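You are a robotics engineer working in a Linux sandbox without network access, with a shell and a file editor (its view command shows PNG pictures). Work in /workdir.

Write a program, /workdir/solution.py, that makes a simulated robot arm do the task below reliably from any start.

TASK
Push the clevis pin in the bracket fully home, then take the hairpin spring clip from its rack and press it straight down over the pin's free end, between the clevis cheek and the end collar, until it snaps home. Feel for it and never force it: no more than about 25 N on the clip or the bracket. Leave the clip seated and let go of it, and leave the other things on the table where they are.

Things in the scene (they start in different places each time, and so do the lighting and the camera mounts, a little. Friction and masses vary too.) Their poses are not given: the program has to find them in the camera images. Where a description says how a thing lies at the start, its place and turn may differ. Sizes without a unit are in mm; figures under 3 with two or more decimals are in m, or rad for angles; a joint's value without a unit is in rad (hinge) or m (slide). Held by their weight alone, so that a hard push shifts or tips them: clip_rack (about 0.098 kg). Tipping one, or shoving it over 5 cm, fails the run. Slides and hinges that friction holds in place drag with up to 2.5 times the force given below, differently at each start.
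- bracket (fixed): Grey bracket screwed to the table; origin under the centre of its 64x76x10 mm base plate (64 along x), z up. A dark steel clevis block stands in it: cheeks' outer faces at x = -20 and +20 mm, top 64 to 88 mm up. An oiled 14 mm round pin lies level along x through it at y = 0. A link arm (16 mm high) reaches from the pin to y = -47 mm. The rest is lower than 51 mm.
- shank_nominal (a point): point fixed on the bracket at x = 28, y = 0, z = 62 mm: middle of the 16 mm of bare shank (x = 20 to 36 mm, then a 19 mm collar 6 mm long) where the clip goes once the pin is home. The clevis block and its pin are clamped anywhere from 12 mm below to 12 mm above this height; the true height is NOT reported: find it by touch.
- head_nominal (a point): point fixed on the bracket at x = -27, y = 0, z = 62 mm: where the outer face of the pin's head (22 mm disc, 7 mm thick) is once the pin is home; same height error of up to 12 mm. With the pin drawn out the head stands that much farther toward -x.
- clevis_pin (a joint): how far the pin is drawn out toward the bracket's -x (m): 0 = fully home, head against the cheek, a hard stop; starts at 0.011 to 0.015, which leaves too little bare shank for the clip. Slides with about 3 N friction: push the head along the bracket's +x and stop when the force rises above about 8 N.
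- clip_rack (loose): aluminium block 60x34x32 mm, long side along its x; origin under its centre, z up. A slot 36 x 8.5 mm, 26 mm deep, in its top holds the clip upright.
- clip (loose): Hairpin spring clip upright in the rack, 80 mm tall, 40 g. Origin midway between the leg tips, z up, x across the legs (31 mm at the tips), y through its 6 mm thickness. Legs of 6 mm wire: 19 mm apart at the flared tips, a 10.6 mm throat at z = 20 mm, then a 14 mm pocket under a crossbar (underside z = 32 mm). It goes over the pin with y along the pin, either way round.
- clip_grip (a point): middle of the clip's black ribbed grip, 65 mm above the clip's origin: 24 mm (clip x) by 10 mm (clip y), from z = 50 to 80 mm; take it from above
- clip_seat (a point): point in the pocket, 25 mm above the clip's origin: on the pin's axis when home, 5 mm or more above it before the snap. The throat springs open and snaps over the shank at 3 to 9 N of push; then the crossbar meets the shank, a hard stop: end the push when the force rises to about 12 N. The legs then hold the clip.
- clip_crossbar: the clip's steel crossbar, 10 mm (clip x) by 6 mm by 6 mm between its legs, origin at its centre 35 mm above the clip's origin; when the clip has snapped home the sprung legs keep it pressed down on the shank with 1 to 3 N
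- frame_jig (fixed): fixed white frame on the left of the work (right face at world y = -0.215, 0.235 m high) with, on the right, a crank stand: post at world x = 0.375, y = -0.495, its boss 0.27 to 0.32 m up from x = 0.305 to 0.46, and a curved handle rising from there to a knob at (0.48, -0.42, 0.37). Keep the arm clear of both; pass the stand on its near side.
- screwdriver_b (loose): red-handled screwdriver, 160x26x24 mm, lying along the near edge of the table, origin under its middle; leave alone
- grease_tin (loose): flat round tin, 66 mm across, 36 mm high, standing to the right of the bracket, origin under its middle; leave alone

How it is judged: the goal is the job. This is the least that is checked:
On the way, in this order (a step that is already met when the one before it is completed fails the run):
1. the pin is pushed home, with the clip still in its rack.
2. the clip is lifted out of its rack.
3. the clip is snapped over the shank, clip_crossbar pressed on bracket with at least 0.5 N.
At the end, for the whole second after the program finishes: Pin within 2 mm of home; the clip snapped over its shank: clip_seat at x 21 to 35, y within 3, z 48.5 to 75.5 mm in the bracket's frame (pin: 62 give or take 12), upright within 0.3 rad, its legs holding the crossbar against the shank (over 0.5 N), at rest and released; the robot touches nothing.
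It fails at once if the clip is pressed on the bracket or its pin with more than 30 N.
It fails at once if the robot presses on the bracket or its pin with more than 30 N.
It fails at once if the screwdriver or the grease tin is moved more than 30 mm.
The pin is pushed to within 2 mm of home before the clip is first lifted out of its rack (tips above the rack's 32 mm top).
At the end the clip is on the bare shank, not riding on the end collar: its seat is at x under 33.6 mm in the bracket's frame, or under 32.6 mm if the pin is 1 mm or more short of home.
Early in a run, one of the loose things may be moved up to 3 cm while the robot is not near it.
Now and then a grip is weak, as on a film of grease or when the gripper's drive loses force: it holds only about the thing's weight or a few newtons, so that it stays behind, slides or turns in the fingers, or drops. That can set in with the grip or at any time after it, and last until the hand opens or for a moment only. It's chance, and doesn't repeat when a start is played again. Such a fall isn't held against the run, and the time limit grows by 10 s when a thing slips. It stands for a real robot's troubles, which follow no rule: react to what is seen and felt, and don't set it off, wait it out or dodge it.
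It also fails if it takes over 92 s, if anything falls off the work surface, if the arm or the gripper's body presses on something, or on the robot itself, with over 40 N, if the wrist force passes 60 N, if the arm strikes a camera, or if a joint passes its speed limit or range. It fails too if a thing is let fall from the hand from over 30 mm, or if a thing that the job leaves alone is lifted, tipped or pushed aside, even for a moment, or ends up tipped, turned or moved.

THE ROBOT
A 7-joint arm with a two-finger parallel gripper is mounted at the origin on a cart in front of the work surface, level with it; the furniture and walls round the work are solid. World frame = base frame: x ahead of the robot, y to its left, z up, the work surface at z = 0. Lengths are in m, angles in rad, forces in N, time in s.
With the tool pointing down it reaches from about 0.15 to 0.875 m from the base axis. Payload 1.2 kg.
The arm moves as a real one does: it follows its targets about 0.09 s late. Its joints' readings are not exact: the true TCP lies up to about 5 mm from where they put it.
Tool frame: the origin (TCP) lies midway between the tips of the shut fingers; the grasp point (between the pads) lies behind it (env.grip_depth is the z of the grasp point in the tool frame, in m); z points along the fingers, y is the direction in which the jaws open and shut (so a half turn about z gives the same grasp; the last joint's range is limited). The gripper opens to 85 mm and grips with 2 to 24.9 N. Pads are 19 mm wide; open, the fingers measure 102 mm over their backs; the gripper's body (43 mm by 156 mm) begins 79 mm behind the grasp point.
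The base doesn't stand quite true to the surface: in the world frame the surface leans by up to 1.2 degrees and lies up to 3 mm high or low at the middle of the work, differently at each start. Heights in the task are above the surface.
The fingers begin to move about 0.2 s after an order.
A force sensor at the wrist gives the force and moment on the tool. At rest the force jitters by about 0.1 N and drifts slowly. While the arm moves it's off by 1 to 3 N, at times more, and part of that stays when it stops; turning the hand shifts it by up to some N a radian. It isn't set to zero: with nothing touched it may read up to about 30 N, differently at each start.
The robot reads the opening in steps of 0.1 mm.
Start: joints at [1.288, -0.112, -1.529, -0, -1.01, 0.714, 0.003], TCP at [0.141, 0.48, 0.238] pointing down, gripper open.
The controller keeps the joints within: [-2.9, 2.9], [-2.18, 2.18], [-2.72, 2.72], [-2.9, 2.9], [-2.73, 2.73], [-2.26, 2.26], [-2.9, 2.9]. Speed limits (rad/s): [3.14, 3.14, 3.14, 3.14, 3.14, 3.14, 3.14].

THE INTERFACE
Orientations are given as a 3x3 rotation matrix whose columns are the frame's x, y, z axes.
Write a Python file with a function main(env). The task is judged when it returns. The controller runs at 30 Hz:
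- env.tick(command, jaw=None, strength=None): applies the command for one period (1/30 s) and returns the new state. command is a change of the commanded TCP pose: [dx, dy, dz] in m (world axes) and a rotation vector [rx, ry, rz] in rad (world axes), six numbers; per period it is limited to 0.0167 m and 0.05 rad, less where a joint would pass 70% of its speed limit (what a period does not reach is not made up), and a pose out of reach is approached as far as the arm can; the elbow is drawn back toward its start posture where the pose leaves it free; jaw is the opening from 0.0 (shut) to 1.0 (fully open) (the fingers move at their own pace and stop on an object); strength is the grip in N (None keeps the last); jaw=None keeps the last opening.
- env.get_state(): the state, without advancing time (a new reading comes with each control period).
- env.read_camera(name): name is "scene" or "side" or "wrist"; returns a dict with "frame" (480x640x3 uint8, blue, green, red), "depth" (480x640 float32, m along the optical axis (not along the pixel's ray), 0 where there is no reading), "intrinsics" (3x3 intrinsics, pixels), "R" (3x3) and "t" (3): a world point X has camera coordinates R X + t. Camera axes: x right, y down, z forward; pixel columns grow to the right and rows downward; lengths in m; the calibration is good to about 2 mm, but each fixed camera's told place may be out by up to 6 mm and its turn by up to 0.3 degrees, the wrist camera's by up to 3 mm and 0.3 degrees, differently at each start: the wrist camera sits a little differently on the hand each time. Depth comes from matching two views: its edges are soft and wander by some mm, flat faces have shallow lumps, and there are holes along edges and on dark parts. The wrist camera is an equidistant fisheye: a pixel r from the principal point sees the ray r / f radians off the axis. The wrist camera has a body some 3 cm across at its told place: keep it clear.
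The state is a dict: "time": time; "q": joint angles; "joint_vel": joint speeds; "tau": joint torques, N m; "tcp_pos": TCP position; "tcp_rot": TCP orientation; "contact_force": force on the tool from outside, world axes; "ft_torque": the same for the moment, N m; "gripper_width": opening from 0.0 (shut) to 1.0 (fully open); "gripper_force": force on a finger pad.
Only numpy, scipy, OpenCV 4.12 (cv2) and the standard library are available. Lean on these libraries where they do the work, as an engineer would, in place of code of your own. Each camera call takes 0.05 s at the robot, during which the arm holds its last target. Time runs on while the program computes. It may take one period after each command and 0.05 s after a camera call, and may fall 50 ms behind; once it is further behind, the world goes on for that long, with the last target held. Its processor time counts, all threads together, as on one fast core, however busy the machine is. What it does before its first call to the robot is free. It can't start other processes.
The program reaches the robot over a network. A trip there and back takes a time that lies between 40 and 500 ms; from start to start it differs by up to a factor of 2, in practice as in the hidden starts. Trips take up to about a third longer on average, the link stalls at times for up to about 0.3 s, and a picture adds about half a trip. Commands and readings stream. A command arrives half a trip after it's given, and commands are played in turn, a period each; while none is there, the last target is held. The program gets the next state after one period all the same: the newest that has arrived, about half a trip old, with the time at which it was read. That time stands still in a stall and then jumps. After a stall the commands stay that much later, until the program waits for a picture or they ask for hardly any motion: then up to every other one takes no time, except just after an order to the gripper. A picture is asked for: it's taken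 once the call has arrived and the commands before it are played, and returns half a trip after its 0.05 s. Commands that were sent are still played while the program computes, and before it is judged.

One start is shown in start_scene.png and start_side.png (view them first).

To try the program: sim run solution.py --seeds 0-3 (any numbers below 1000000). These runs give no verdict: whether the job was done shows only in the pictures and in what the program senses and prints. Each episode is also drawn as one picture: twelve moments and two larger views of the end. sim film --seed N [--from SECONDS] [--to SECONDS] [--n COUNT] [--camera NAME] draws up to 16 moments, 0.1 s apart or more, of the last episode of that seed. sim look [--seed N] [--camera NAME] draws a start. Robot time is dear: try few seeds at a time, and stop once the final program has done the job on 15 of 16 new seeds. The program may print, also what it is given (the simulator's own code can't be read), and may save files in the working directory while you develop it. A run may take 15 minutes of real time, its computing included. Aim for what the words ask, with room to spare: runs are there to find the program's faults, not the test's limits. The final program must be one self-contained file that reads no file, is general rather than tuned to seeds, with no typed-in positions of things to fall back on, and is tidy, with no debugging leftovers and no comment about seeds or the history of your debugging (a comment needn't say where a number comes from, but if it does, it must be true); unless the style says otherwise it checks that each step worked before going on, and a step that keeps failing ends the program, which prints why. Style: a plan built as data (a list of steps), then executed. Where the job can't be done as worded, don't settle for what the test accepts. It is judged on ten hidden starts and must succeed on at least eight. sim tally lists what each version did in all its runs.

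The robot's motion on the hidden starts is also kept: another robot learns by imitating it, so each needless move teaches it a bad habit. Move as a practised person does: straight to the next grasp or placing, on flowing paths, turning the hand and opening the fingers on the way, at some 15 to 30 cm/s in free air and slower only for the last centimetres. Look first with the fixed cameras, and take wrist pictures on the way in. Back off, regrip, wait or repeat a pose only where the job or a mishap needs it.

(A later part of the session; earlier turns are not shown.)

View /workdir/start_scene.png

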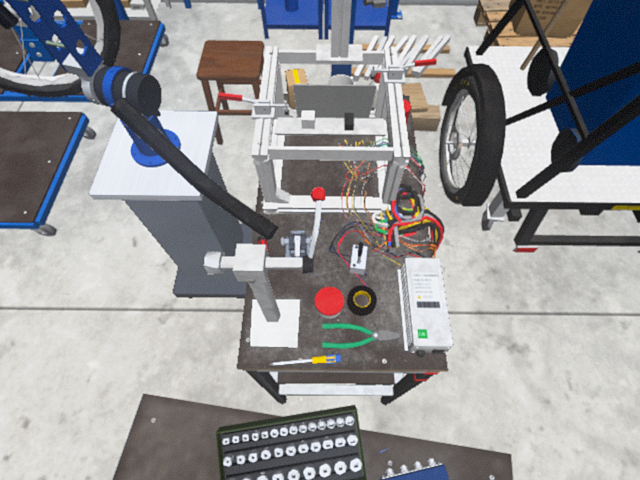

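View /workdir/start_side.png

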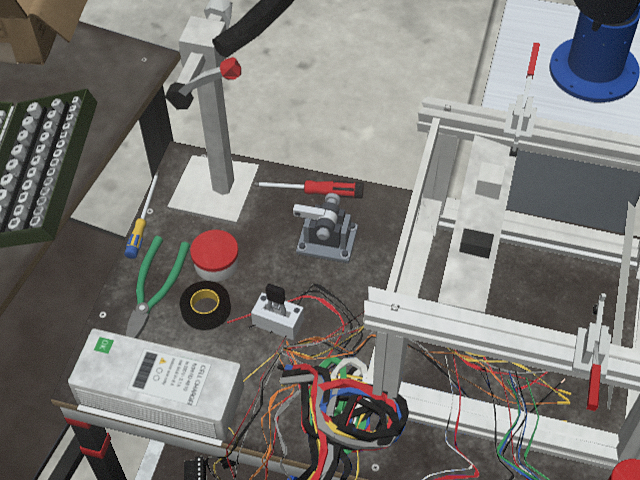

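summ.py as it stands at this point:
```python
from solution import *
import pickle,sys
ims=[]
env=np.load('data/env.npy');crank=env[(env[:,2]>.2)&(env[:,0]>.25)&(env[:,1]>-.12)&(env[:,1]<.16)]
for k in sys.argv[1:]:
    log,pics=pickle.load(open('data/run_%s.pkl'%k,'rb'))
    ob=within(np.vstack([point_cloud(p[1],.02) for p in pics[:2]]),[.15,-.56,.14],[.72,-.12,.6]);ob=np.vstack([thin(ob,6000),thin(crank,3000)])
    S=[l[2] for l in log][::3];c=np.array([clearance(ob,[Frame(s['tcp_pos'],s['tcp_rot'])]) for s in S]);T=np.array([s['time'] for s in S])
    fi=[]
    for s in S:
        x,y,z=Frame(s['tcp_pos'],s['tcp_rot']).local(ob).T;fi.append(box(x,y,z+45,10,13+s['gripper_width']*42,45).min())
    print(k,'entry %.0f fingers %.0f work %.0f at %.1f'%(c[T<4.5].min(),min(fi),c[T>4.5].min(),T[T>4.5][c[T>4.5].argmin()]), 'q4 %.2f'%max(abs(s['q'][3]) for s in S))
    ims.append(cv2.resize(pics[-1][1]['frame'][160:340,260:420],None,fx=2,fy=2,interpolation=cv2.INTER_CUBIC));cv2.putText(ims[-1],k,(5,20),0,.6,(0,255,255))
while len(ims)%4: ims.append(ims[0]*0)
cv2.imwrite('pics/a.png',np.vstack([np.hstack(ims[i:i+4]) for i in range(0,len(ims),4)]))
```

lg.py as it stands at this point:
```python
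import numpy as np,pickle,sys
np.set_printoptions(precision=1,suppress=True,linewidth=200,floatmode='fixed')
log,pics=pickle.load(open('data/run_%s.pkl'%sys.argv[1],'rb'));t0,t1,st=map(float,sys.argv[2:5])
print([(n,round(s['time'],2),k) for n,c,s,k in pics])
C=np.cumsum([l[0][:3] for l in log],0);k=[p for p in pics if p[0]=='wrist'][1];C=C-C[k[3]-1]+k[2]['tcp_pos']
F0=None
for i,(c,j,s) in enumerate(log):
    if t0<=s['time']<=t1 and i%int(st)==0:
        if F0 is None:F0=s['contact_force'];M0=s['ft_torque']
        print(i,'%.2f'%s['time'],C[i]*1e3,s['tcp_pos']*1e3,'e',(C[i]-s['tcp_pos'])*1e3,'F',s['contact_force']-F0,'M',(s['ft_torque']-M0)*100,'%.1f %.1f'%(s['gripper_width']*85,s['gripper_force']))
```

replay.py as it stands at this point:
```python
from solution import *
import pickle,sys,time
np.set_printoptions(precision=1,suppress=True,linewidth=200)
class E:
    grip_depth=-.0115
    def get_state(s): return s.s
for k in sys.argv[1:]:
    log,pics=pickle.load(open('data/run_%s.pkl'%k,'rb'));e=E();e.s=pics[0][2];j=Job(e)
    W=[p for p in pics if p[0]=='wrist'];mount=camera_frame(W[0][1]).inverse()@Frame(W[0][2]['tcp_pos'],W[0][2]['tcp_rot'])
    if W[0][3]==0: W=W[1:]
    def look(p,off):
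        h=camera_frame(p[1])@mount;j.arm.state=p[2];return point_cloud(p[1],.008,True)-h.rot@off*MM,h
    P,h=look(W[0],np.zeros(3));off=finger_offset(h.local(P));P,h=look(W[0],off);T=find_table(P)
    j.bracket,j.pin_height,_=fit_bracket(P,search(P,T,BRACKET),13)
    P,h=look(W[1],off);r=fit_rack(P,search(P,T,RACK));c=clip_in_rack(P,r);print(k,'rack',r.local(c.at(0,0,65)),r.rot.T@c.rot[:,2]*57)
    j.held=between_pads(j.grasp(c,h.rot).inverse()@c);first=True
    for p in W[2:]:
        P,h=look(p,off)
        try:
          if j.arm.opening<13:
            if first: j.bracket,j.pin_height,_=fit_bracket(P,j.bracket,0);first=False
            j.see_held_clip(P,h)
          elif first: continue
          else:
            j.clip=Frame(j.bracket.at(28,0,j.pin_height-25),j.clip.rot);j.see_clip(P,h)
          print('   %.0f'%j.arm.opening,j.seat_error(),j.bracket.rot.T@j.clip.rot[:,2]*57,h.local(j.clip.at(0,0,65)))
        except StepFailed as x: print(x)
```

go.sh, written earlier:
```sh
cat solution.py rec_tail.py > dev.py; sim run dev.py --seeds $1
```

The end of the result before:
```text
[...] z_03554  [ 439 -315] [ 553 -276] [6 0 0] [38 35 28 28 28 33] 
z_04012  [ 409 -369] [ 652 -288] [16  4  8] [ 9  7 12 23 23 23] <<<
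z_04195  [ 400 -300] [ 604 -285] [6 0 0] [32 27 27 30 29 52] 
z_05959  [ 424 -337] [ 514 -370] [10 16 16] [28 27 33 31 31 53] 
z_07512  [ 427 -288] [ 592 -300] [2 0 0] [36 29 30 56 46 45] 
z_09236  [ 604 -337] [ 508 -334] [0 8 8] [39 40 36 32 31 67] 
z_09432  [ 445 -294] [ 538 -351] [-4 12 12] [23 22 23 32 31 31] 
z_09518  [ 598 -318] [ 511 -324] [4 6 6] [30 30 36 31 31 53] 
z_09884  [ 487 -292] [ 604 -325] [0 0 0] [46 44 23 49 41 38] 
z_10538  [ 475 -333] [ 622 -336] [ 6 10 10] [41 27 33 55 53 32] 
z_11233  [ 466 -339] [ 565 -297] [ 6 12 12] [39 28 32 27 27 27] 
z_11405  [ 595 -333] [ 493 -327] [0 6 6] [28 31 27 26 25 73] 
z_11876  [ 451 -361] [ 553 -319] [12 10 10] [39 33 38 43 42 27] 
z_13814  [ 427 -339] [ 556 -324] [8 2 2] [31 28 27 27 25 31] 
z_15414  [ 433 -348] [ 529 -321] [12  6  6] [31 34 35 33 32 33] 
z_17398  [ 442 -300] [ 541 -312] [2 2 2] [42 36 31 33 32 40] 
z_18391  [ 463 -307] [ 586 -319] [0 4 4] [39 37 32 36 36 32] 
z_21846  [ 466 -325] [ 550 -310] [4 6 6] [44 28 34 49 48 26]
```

```bash
cd /workdir; sh go.sh 105,106,215,223 | tee out.txt | grep -v drawn; K=$(grep ' id ' out.txt | awk '{print $2}'); python3 summ.py $K; python3 lg.py 7160 14.6 18.6 4
```

View /workdir/pics/a.png

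```text
seed 105: ran (23.67 s, 0.54 s of it while the program computed)
  peaks (forces smoothed over 0.04 s; joint_speed as a share of its limit): {'wrist_N': 13.6, 'joint_speed': 0.43}
  printed:
    id 7160
    press_clip failed at 17.1 s: the clip slid in the fingers instead of snapping
    The pin is home and the clip is seated: its seat is seen at x = 32.2 mm, 1.4 mm off the pin's axis, leaning 0.10 rad.
seed 106: ran (20.54 s, 0.34 s of it while the program computed)
  peaks (forces smoothed over 0.04 s; joint_speed as a share of its limit): {'wrist_N': 13.03, 'joint_speed': 0.42}
  printed:
    id 1631
    The pin is home and the clip is seated: its seat is seen at x = 26.6 mm, 0.7 mm off the pin's axis, leaning 0.01 rad.
seed 215: ran (23.7 s, 0.51 s of it while the program computed)
  peaks (forces smoothed over 0.04 s; joint_speed as a share of its limit): {'wrist_N': 36.14, 'joint_speed': 0.42}
  printed:
    id 4012
    push_pin failed at 7.1 s: the hand bumped into something
    The pin is home and the clip is seated: its seat is seen at x = 26.7 mm, 1.1 mm off the pin's axis, leaning 0.05 rad.
seed 223: ran (20.67 s, 0.44 s of it while the program computed)
  peaks (forces smoothed over 0.04 s; joint_speed as a share of its limit): {'wrist_N': 14.94, 'joint_speed': 0.42}
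  printed:
    id 5959
    The pin is home and the clip is seated: its seat is seen at x = 30.1 mm, 1.1 mm off the pin's axis, leaning 0.07 rad.
4 run
7160 entry 93 fingers 56 work 31 at 13.3 q4 0.08
1631 entry 103 fingers 56 work 31 at 16.7 q4 0.02
4012 entry 56 fingers 44 work 2 at 8.2 q4 0.27
5959 entry 90 fingers 47 work 17 at 7.0 q4 0.24
[('side', 0.25, 0), ('scene', 0.61, 0), ('wrist', 0.93, 0), ('wrist', 6.2, 144), ('wrist', 10.84, 269), ('wrist', 14.62, 368), ('wrist', 17.14, 430), ('wrist', 18.39, 455), ('wrist', 22.21, 556)]
368 14.74 [ 631.8 -312.8  121.0] [ 632.6 -311.4  121.1] e [-0.8 -1.5 -0.0] F [0.0 0.0 0.0] M [0.0 0.0 0.0] 10.0 11.3
372 14.88 [ 631.5 -313.1  118.0] [ 631.4 -313.9  120.7] e [ 0.2  0.8 -2.7] F [ 0.5 -0.5 -0.1] M [-0.0  0.5 -0.9] 10.0 11.3
376 15.02 [ 630.9 -313.9  109.5] [ 630.2 -316.4  120.6] e [  0.7   2.5 -11.0] F [ 0.5  0.0 -0.1] M [ 0.0  0.4 -0.9] 10.0 11.3
380 15.14 [ 630.5 -314.5  103.5] [ 631.1 -316.1  120.1] e [ -0.6   1.7 -16.7] F [0.4 0.0 0.0] M [-0.7  0.6 -0.8] 10.0 11.3
384 15.27 [ 630.4 -314.5  102.8] [ 632.3 -317.2  115.4] e [ -1.8   2.7 -12.6] F [ 0.8 -0.4  0.5] M [-0.4 -0.1 -0.2] 10.0 11.3
388 15.42 [ 630.4 -314.5  101.8] [ 630.8 -316.1  104.9] e [-0.4  1.6 -3.1] F [ 0.0 -0.4 -0.4] M [ 0.2  0.5 -1.3] 10.0 11.3
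392 15.53 [ 630.4 -314.5   99.3] [ 629.8 -314.9  102.4] e [ 0.6  0.4 -3.1] F [ 0.2 -0.4  0.2] M [ 0.8  1.1 -1.6] 10.0 11.3
396 15.67 [ 630.4 -314.5   96.8] [ 631.4 -314.9  102.2] e [-1.1  0.4 -5.4] F [ 0.5 -0.3 -0.1] M [-0.2 -0.1 -1.0] 10.0 11.3
400 15.82 [ 630.2 -314.4   94.2] [ 631.3 -314.5   99.8] e [-1.2  0.1 -5.5] F [ 0.0 -0.7  0.2] M [ 0.3  0.4 -1.3] 10.0 11.3
404 15.94 [ 630.1 -314.4   91.7] [ 631.0 -314.3   97.1] e [-1.0 -0.0 -5.4] F [ 0.3 -0.1 -0.3] M [ 0.0  0.3 -0.4] 10.0 11.3
408 16.07 [ 630.0 -314.3   89.2] [ 630.8 -314.2   94.5] e [-0.8 -0.1 -5.3] F [ 0.6 -0.5 -0.0] M [ 0.2  0.4 -2.4] 10.0 11.3
412 16.21 [ 630.0 -314.3   86.6] [ 630.6 -314.1   91.9] e [-0.6 -0.2 -5.3] F [ 0.1 -0.4  0.2] M [-1.0  0.2 -1.2] 10.0 11.3
416 16.35 [ 629.9 -314.3   84.1] [ 630.9 -314.3   89.3] e [-0.9 -0.0 -5.2] F [ 0.2 -0.1  0.0] M [-2.7  0.9 -1.0] 10.0 11.3
420 16.48 [ 629.9 -314.3   81.6] [ 631.0 -314.3   87.4] e [-1.1 -0.0 -5.9] F [ 0.3 -0.2  1.4] M [ 1.1  0.9 -1.1] 10.0 11.3
424 16.62 [ 629.9 -314.3   84.1] [ 631.0 -314.3   84.9] e [-1.1 -0.0 -0.8] F [ 0.2 -0.1  0.9] M [-0.0 -0.1 -1.3] 10.0 11.3
428 16.74 [ 629.9 -314.3   87.4] [ 630.8 -314.2   82.4] e [-0.9 -0.0  5.1] F [ 0.4 -0.0  2.1] M [-1.6  0.4 -1.2] 9.9 24.9
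432 17.29 [ 629.9 -314.3   87.4] [ 628.3 -314.2   83.5] e [ 1.6 -0.0  4.0] F [ 0.4 -1.1  0.1] M [-16.8   1.6  -0.9] 9.9 24.9
436 17.43 [ 629.9 -314.3   87.4] [ 629.1 -314.1   84.9] e [ 0.8 -0.1  2.5] F [ 0.5 -1.0 -0.0] M [-18.1   0.5  -0.7] 9.9 24.9
440 17.57 [ 629.9 -314.3   87.4] [ 629.7 -313.9   86.0] e [ 0.2 -0.4  1.5] F [ 0.5 -1.0  0.0] M [-18.0  -0.0  -0.6] 9.9 24.9
444 17.68 [ 629.9 -314.3   87.4] [ 630.2 -311.6   86.5] e [-0.3 -2.7  1.0] F [ 0.5 -0.1  0.3] M [ 1.8 -0.3 -0.7] 15.2 0.0
448 17.82 [ 629.9 -314.3   87.4] [ 630.8 -310.7   86.7] e [-0.9 -3.6  0.7] F [ 0.2 -0.3  0.4] M [ 0.7  0.2 -1.1] 14.0 0.0
452 17.96 [ 629.9 -314.3   87.4] [ 630.7 -310.8   86.9] e [-0.8 -3.5  0.6] F [0.4 0.1 0.5] M [ 9.0 -3.3 -1.3] 9.9 24.9
456 18.52 [ 629.8 -314.1   87.4] [ 629.9 -311.6   86.9] e [-0.1 -2.4  0.6] F [0.1 2.9 1.1] M [75.6  4.1 -1.5] 9.9 24.9
```

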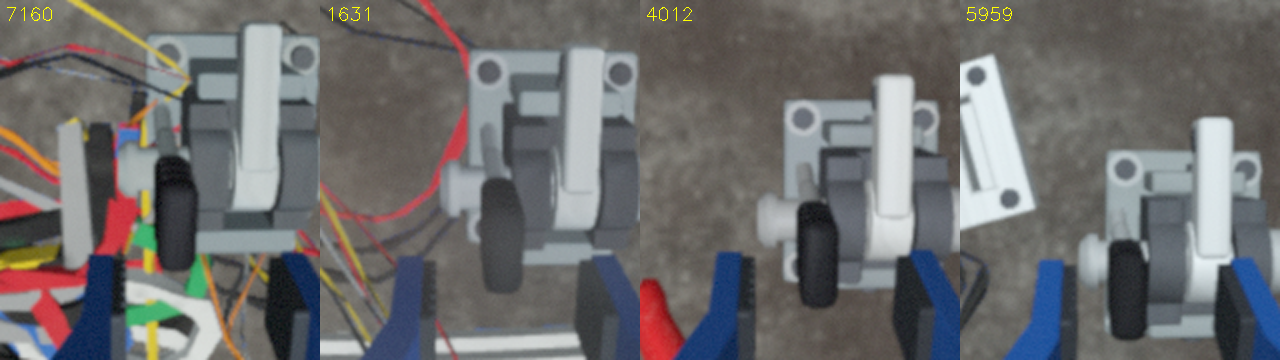

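```bash
cd /workdir; python3 replay.py 7160; python3 lg.py 7160 18.4 22 4; python3 lg.py 4012 5.7 11 2;  sim film --seed 215 --camera side --from 6.2 --to 7.7 --n 6; sim film --seed 215 --camera wrist --from 6.4 --to 7.4 --n 6
```

```text
[('side', 0.25, 0), ('scene', 0.61, 0), ('wrist', 0.93, 0), ('wrist', 6.2, 144), ('wrist', 10.84, 269), ('wrist', 14.62, 368), ('wrist', 17.14, 430), ('wrist', 18.39, 455), ('wrist', 22.21, 556)]
456 18.52 [ 629.8 -314.1   87.4] [ 629.9 -311.6   86.9] e [-0.1 -2.4  0.6] F [0.0 0.0 0.0] M [0.0 0.0 0.0] 9.9 24.9
460 18.65 [ 628.9 -311.4   87.4] [ 630.0 -311.9   86.8] e [-1.1  0.5  0.6] F [0.0 0.8 0.2] M [16.4  3.0 -0.9] 9.9 24.9
464 18.78 [ 628.4 -310.1   87.4] [ 630.0 -312.0   86.9] e [-1.6  1.9  0.5] F [-0.2  1.5 -0.3] M [29.1  4.2 -0.8] 9.9 24.9
468 18.93 [ 628.4 -310.2   84.9] [ 630.8 -312.6   88.7] e [-2.3  2.4 -3.8] F [-0.2  1.7 -0.6] M [32.7  1.2 -0.0] 9.9 24.9
472 19.06 [ 628.5 -310.2   82.3] [ 630.8 -312.3   89.4] e [-2.3  2.1 -7.0] F [0.4 1.0 0.0] M [16.3 -5.9  0.3] 9.9 24.9
476 19.20 [ 628.5 -310.3   79.8] [ 629.6 -311.8   87.3] e [-1.1  1.5 -7.5] F [0.1 0.5 0.4] M [15.4 -0.9 -0.1] 9.9 24.9
480 19.32 [ 628.5 -310.1   77.3] [ 629.1 -311.4   85.5] e [-0.6  1.3 -8.2] F [0.3 0.8 1.0] M [12.0  1.7 -0.4] 9.9 24.9
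484 19.44 [ 628.4 -309.8   75.2] [ 629.6 -311.3   84.2] e [-1.1  1.4 -9.0] F [-0.2  0.5  2.5] M [14.8  3.2 -0.2] 9.9 24.9
488 19.59 [ 628.2 -309.6   74.3] [ 630.4 -311.2   81.1] e [-2.2  1.6 -6.8] F [0.3 0.5 2.3] M [ 5.6 -4.4  0.8] 9.9 24.9
492 19.73 [ 628.1 -309.4   73.2] [ 628.4 -311.2   75.3] e [-0.3  1.8 -2.1] F [-0.0 -1.0  0.4] M [-27.9   1.2  -0.5] 9.9 24.9
496 19.86 [ 628.2 -309.2   72.2] [ 628.6 -311.2   75.2] e [-0.4  2.0 -3.0] F [-0.5 -0.7  4.2] M [-26.2  15.1  -0.2] 9.9 24.9
500 19.98 [ 628.3 -309.0   71.1] [ 628.7 -311.2   75.1] e [-0.4  2.2 -4.0] F [-0.8 -0.2  6.8] M [-18.0  22.5  -0.4] 9.9 24.9
504 20.12 [ 628.3 -308.8   70.0] [ 629.1 -311.2   75.0] e [-0.7  2.4 -5.0] F [-1.0 -0.1  7.8] M [-17.7  29.5  -0.7] 9.9 24.9
508 20.26 [ 628.3 -308.6   69.0] [ 629.5 -311.2   75.0] e [-1.2  2.6 -6.0] F [-1.3 -0.3  8.7] M [-15.6  29.5  -0.0] 9.9 24.9
512 20.39 [ 628.2 -308.4   72.3] [ 629.9 -311.2   74.9] e [-1.7  2.8 -2.6] F [-1.4 -0.0 10.0] M [-13.0  32.9  -0.4] 9.9 24.9
516 20.51 [ 628.1 -308.3   75.8] [ 630.3 -311.1   74.9] e [-2.1  2.8  1.0] F [-1.6 -0.1 11.2] M [-13.8  37.6  -0.2] 9.9 24.9
520 20.65 [ 628.1 -308.3   75.8] [ 631.0 -311.1   74.8] e [-2.8  2.8  1.1] F [-1.4  0.0 12.1] M [-6.9 34.4 -0.3] 9.9 24.9
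524 20.79 [ 628.1 -308.3   75.8] [ 631.1 -311.1   75.0] e [-3.0  2.8  0.9] F [ 0.4 -1.2  7.4] M [-35.4  -7.5   0.6] 9.9 24.9
528 20.93 [ 628.1 -308.3   75.8] [ 631.1 -311.0   75.0] e [-2.9  2.7  0.9] F [ 0.9 -1.5  7.2] M [-38.3 -16.7  -0.1] 9.9 24.9
532 21.06 [ 628.1 -308.3   75.8] [ 627.6 -312.3   73.5] e [0.6 4.0 2.4] F [ 0.4 -3.0 -0.2] M [-76.7  -2.2  -0.2] 21.0 0.0
536 21.18 [ 628.1 -308.2   78.5] [ 625.6 -314.5   73.2] e [2.5 6.3 5.3] F [-0.0 -3.7 -0.4] M [-81.1  -1.8   0.1] 31.0 0.0
540 21.32 [ 627.8 -307.8   92.2] [ 627.5 -311.0   73.0] e [ 0.3  3.3 19.2] F [ 0.7 -3.1 -0.5] M [-74.7  -3.7   0.0] 31.9 0.0
544 21.46 [ 627.4 -307.2  110.5] [ 627.1 -308.8   72.9] e [ 0.3  1.6 37.6] F [ 0.2 -3.2 -0.7] M [-75.9  -3.9   0.8] 32.0 0.0
548 21.60 [ 627.2 -306.8  122.2] [ 625.8 -307.3   77.8] e [ 1.4  0.5 44.4] F [ 0.6 -3.1 -1.6] M [-76.3  -3.1   0.0] 32.0 0.0
552 21.73 [ 627.1 -306.7  123.8] [ 626.3 -307.1   95.5] e [ 0.8  0.4 28.3] F [ 0.5 -3.2 -2.0] M [-77.3  -3.2   0.2] 32.0 0.0
[('side', 0.23, 0), ('scene', 0.55, 0), ('wrist', 0.88, 0), ('wrist', 5.96, 139), ('wrist', 8.07, 189), ('wrist', 13.54, 340), ('wrist', 17.53, 447), ('wrist', 22.25, 576)]
140 6.14 [ 355.6 -371.2  122.4] [ 355.8 -371.1  122.8] e [-0.2 -0.1 -0.4] F [0.0 0.0 0.0] M [0.0 0.0 0.0] 0.5 0.0
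142 6.21 [ 355.1 -371.2  119.1] [ 355.8 -371.1  122.8] e [-0.7 -0.1 -3.7] F [ 0.1 -0.0  0.0] M [-0.1  0.2  0.3] 0.5 0.0
144 6.26 [ 353.8 -371.0  111.9] [ 355.8 -371.1  122.8] e [ -2.0   0.1 -10.9] F [ 0.2 -0.0 -0.0] M [-0.0  0.5  0.4] 0.5 0.0
146 6.33 [ 352.2 -370.8  102.2] [ 355.9 -371.1  122.7] e [ -3.7   0.4 -20.6] F [ 0.2 -0.1  0.1] M [-0.5 -0.3  1.0] 0.5 0.0
148 6.40 [ 350.9 -370.6   93.0] [ 355.9 -371.4  122.1] e [ -5.0   0.8 -29.1] F [ 0.1 -0.4  0.2] M [-0.6 -0.3  0.4] 0.5 0.0
150 6.47 [ 350.3 -370.6   85.5] [ 355.6 -371.7  118.9] e [ -5.2   1.1 -33.4] F [0.3 0.7 1.2] M [-1.4 -0.1  0.5] 0.5 0.0
152 6.53 [ 350.2 -370.5   79.3] [ 354.6 -371.6  113.0] e [ -4.4   1.1 -33.7] F [0.8 0.4 0.9] M [-1.2 -1.9  0.8] 0.5 0.0
154 6.61 [ 350.2 -370.5   73.5] [ 352.5 -371.0  102.7] e [ -2.2   0.4 -29.3] F [-0.0 -0.6  1.0] M [-0.4 -0.3  0.6] 0.5 0.0
156 6.67 [ 350.2 -370.5   69.0] [ 350.7 -370.3   93.6] e [ -0.5  -0.3 -24.7] F [-0.1 -0.4 -0.7] M [1.9 1.2 0.3] 0.5 0.0
158 6.73 [ 350.2 -370.5   66.6] [ 350.2 -370.3   86.9] e [  0.0  -0.2 -20.3] F [-0.1  0.4 -0.2] M [ 0.1 -0.7  0.9] 0.5 0.0
160 6.81 [ 350.2 -370.5   66.1] [ 350.3 -370.7   83.6] e [ -0.0   0.1 -17.5] F [-3.9  5.5 18.3] M [ 9.6 77.6 -8.9] 0.5 8.7
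162 6.88 [ 350.2 -370.6   67.1] [ 351.3 -370.9   83.3] e [ -1.1   0.3 -16.2] F [-6.2  9.1 27.6] M [ 29.3 109.8 -26.8] 0.5 14.7
164 6.94 [ 350.2 -370.7   74.1] [ 353.0 -370.9   83.0] e [-2.8  0.2 -8.9] F [-7.3 11.3 32.5] M [ 35.4 117.7 -31.5] 0.5 17.3
166 6.98 [ 350.2 -370.9   81.5] [ 354.9 -371.0   82.9] e [-4.7  0.0 -1.4] F [-6.1 12.4 33.0] M [ 63.5  99.9 -26.0] 0.5 17.3
168 7.08 [ 350.2 -371.0   84.0] [ 356.5 -371.0   82.9] e [-6.3  0.0  1.1] F [-6.1 13.7 33.1] M [ 75.2  90.4 -22.2] 0.5 17.7
170 7.13 [ 350.2 -371.0   84.6] [ 356.8 -371.0   82.9] e [-6.6 -0.0  1.7] F [-6.2 12.8 31.8] M [ 65.1  90.1 -23.4] 0.5 17.1
172 7.21 [ 350.2 -371.0   87.9] [ 356.9 -370.8   83.2] e [-6.7 -0.2  4.6] F [-3.6  7.9 22.6] M [ 23.3  46.1 -11.5] 0.5 11.7
174 7.27 [ 350.1 -371.0   95.7] [ 356.9 -370.6   84.0] e [-6.7 -0.4 11.7] F [0.2 1.8 5.0] M [ 2.6 -8.9  3.2] 0.5 2.2
176 7.33 [ 349.1 -371.0  106.2] [ 356.8 -370.5   83.9] e [-7.7 -0.4 22.3] F [0.8 0.9 5.1] M [-11.3 -18.4   5.5] 0.5 2.8
178 7.39 [ 346.5 -370.9  114.8] [ 356.6 -370.4   83.9] e [-10.1  -0.5  30.9] F [1.4 0.5 4.3] M [-11.1 -24.0   7.2] 0.5 2.3
180 7.46 [ 343.3 -370.9  119.0] [ 353.1 -368.5   83.8] e [-9.8 -2.3 35.3] F [ 0.7 -0.1 -0.9] M [-3.7 -8.2  3.1] 0.5 0.0
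182 7.53 [ 341.4 -370.8  120.0] [ 347.3 -366.3   87.0] e [-5.9 -4.5 33.0] F [-0.8  1.0 -1.4] M [ 6.9  2.5 -0.1] 0.5 0.0
184 7.60 [ 341.0 -370.8  120.1] [ 347.3 -368.8   97.5] e [-6.3 -2.0 22.5] F [-0.2  0.5  0.0] M [-0.1 -1.9  0.9] 0.5 0.0
186 7.67 [ 341.0 -370.8  120.1] [ 345.7 -371.0  110.0] e [-4.7  0.2 10.0] F [ 0.5  0.3 -0.3] M [-1.8 -2.6  1.8] 0.5 0.0
188 7.72 [ 341.0 -370.8  120.1] [ 343.5 -372.0  115.7] e [-2.6  1.2  4.4] F [-0.6 -0.5  0.4] M [-3.5  0.6  0.0] 0.5 0.0
190 8.23 [ 341.1 -370.8  119.5] [ 340.6 -371.6  120.3] e [ 0.6  0.8 -0.8] F [ 0.3  0.3 -0.1] M [ 0.9 -0.4  0.7] 0.5 0.0
192 8.28 [ 341.8 -370.8  116.3] [ 340.6 -371.6  120.3] e [ 1.2  0.8 -4.0] F [ 0.2  0.1 -0.1] M [ 0.7 -0.9  1.3] 0.5 0.0
194 8.37 [ 343.4 -370.7  109.1] [ 340.8 -371.4  120.3] e [  2.6   0.7 -11.2] F [0.2 0.0 0.1] M [-0.3 -0.4  1.0] 0.5 0.0
196 8.43 [ 345.3 -370.7   99.7] [ 340.9 -371.3  120.3] e [  4.5   0.6 -20.6] F [ 0.3  0.1 -0.0] M [ 1.0 -0.4  0.2] 0.5 0.0
198 8.50 [ 346.7 -370.6   91.0] [ 341.3 -371.2  120.3] e [  5.4   0.6 -29.3] F [-0.0  0.5  0.1] M [1.0 1.9 0.3] 0.5 0.0
200 8.56 [ 347.3 -370.6   83.9] [ 343.0 -371.7  118.7] e [  4.2   1.1 -34.8] F [0.4 0.1 1.3] M [-1.4  0.0  0.3] 0.5 0.0
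202 8.63 [ 347.4 -370.6   77.7] [ 345.1 -371.6  111.1] e [  2.2   1.0 -33.4] F [ 0.7 -0.1  1.7] M [-1.0 -1.5  0.8] 0.5 0.0
204 8.69 [ 347.4 -370.6   72.1] [ 346.1 -371.1  102.4] e [  1.3   0.4 -30.3] F [0.3 0.4 0.6] M [ 0.9 -1.3  1.0] 0.5 0.0
206 8.77 [ 347.4 -370.6   68.1] [ 346.9 -370.4   91.5] e [  0.5  -0.2 -23.4] F [ 0.0  0.5 -0.4] M [ 1.1 -1.9  0.8] 0.5 0.0
208 8.83 [ 347.4 -370.6   66.3] [ 347.1 -370.3   83.7] e [  0.2  -0.4 -17.4] F [-0.5  0.2  0.0] M [ 0.5 -1.3  1.0] 0.5 0.0
210 8.89 [ 347.4 -370.6   66.0] [ 347.3 -370.3   78.0] e [  0.1  -0.3 -12.0] F [-0.2  0.5  0.3] M [ 0.5 -0.5  1.1] 0.5 0.0
212 8.97 [ 349.0 -370.6   66.0] [ 347.2 -370.4   71.7] e [ 1.8 -0.2 -5.7] F [-0.1  0.6  0.3] M [ 0.8 -1.2  1.0] 0.5 0.0
214 9.03 [ 350.7 -370.6   65.9] [ 347.0 -370.2   67.7] e [ 3.7 -0.4 -1.8] F [ 0.5  0.2 -0.4] M [ 1.1 -0.7  0.7] 0.5 0.0
216 9.07 [ 352.4 -370.6   65.9] [ 347.0 -370.2   66.4] e [ 5.4 -0.4 -0.5] F [ 0.3  0.0 -0.2] M [ 0.4 -0.6  0.8] 0.5 0.0
218 9.16 [ 354.0 -370.6   65.9] [ 347.4 -370.5   65.6] e [ 6.7 -0.0  0.3] F [0.4 0.1 0.6] M [-1.9 -0.2  0.3] 0.5 0.0
220 9.22 [ 355.7 -370.5   65.8] [ 348.0 -370.2   64.7] e [ 7.7 -0.3  1.1] F [ 0.5 -0.0  0.3] M [-0.0 -1.6  1.1] 0.5 0.0
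222 9.30 [ 357.4 -370.5   65.8] [ 348.7 -369.3   63.1] e [ 8.7 -1.2  2.7] F [ 0.2  0.4 -0.1] M [ 1.1  0.8 -0.5] 0.5 0.0
224 9.35 [ 358.9 -370.5   65.8] [ 349.8 -369.2   62.9] e [ 9.1 -1.3  2.9] F [0.6 0.4 0.2] M [1.0 0.2 0.2] 0.5 0.0
226 9.42 [ 360.2 -370.5   65.7] [ 352.0 -369.6   63.4] e [ 8.2 -0.9  2.3] F [-0.0  0.2  0.2] M [-0.0 -0.7  0.7] 0.5 0.0
228 9.48 [ 361.2 -370.5   65.7] [ 352.2 -369.5   63.6] e [ 9.0 -1.0  2.1] F [-1.8 -0.2  0.6] M [-4.3 30.8 -8.8] 0.5 1.0
230 9.55 [ 362.1 -370.5   65.7] [ 352.2 -369.4   63.6] e [ 9.9 -1.0  2.1] F [-3.7  0.0  1.1] M [ -4.3  60.0 -17.1] 0.5 1.8
232 9.62 [ 363.0 -370.5   65.7] [ 352.1 -369.4   63.6] e [10.9 -1.0  2.0] F [-5.6  0.8  1.7] M [  4.1  91.7 -27.2] 0.5 2.8
234 9.69 [ 364.0 -370.5   65.6] [ 352.1 -369.6   63.5] e [11.9 -0.9  2.2] F [-6.3  1.2  1.7] M [ 12.1 105.6 -30.7] 0.5 3.2
236 9.77 [ 364.9 -370.5   65.6] [ 352.3 -369.8   63.3] e [12.6 -0.7  2.3] F [-6.5  1.4  1.7] M [ 14.0 108.5 -31.4] 0.5 3.3
238 9.82 [ 365.8 -370.5   65.6] [ 352.9 -369.9   63.2] e [12.9 -0.6  2.4] F [-6.5  1.5  1.7] M [ 14.7 109.2 -31.6] 0.5 3.3
240 9.90 [ 366.6 -370.5   65.6] [ 353.8 -369.9   63.1] e [12.8 -0.5  2.4] F [-6.4  1.8  1.8] M [ 13.9 110.0 -31.9] 0.5 3.4
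242 9.97 [ 367.5 -370.4   65.6] [ 354.7 -369.9   63.1] e [12.8 -0.5  2.5] F [-6.8  1.5  1.8] M [ 14.3 109.6 -32.4] 0.5 3.4
244 10.03 [ 368.4 -370.4   65.5] [ 355.5 -369.9   63.1] e [12.9 -0.5  2.5] F [-6.6  1.4  1.6] M [ 14.5 109.3 -31.9] 0.5 3.4
246 10.10 [ 369.2 -370.4   65.5] [ 356.5 -369.9   63.1] e [12.7 -0.5  2.5] F [-6.4  1.6  1.6] M [ 14.5 109.9 -31.5] 0.5 3.4
248 10.17 [ 370.1 -370.4   65.5] [ 357.4 -369.9   63.0] e [12.7 -0.5  2.5] F [-6.4  1.5  1.6] M [ 14.7 109.3 -31.7] 0.5 3.4
250 10.22 [ 371.0 -370.4   65.5] [ 358.2 -369.9   63.0] e [12.8 -0.5  2.4] F [-6.6  1.4  1.7] M [ 14.5 109.4 -32.7] 0.5 3.4
252 10.29 [ 371.8 -370.4   65.5] [ 359.0 -369.9   63.0] e [12.8 -0.5  2.4] F [-6.1  1.5  2.1] M [ 11.2 120.4 -35.4] 0.5 4.1
254 10.37 [ 372.7 -370.4   65.4] [ 359.0 -370.0   62.9] e [13.7 -0.4  2.5] F [-7.4  1.6  2.3] M [ 10.0 126.1 -36.4] 0.5 3.9
256 10.43 [ 373.6 -370.4   65.4] [ 359.0 -370.0   62.9] e [14.6 -0.4  2.5] F [-8.2  1.4  2.7] M [  6.6 137.8 -40.4] 0.5 4.2
258 10.50 [ 374.4 -370.4   65.4] [ 358.9 -370.0   62.8] e [15.5 -0.3  2.6] F [-8.6  1.4  3.1] M [  3.6 148.3 -42.9] 0.5 4.6
260 10.57 [ 375.3 -370.4   65.4] [ 358.9 -370.1   62.7] e [16.4 -0.3  2.7] F [-9.3  1.3  3.2] M [  1.1 158.6 -46.6] 0.5 4.9
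262 10.63 [ 376.2 -370.4   65.4] [ 358.9 -370.1   62.6] e [17.3 -0.3  2.8] F [-10.2   1.1   3.5] M [ -1.1 169.7 -49.9] 0.5 5.2
264 10.70 [ 375.6 -370.4   65.4] [ 358.9 -370.1   62.5] e [16.7 -0.3  2.9] F [-10.7   1.0   3.7] M [ -2.8 179.4 -52.5] 0.5 5.5
266 10.76 [ 368.6 -370.4   65.5] [ 358.8 -370.1   62.4] e [ 9.8 -0.3  3.2] F [-11.3   1.0   3.9] M [ -5.0 188.5 -54.9] 0.5 5.8
268 10.83 [ 361.2 -370.5   65.7] [ 358.8 -370.1   62.2] e [ 2.4 -0.4  3.5] F [-11.9   0.9   4.4] M [ -7.0 200.1 -58.8] 0.5 6.2
270 10.90 [ 358.9 -370.5   65.8] [ 358.8 -370.1   62.1] e [ 0.2 -0.4  3.7] F [-12.6   1.0   4.8] M [ -9.1 211.2 -61.7] 0.5 6.5
272 10.97 [ 358.8 -370.5   65.8] [ 358.8 -370.1   62.1] e [ 0.0 -0.4  3.6] F [-12.0   0.7   2.1] M [  0.1 199.8 -58.6] 0.5 6.1
picture: /workdir/pics/part_3_215.png
picture: /workdir/pics/part_4_215.png
Traceback (most recent call last):
  File "/workdir/replay.py", line 14, in <module>
    j.bracket,j.pin_height,_=fit_bracket(P,search(P,T,BRACKET),13)
                             ~~~~~~~~~~~^^^^^^^^^^^^^^^^^^^^^^^^^^
  File "/workdir/solution.py", line 252, in fit_bracket
    local = guess.local(points)
            ^^^^^^^^^^^
AttributeError: 'Match' object has no attribute 'local'
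```

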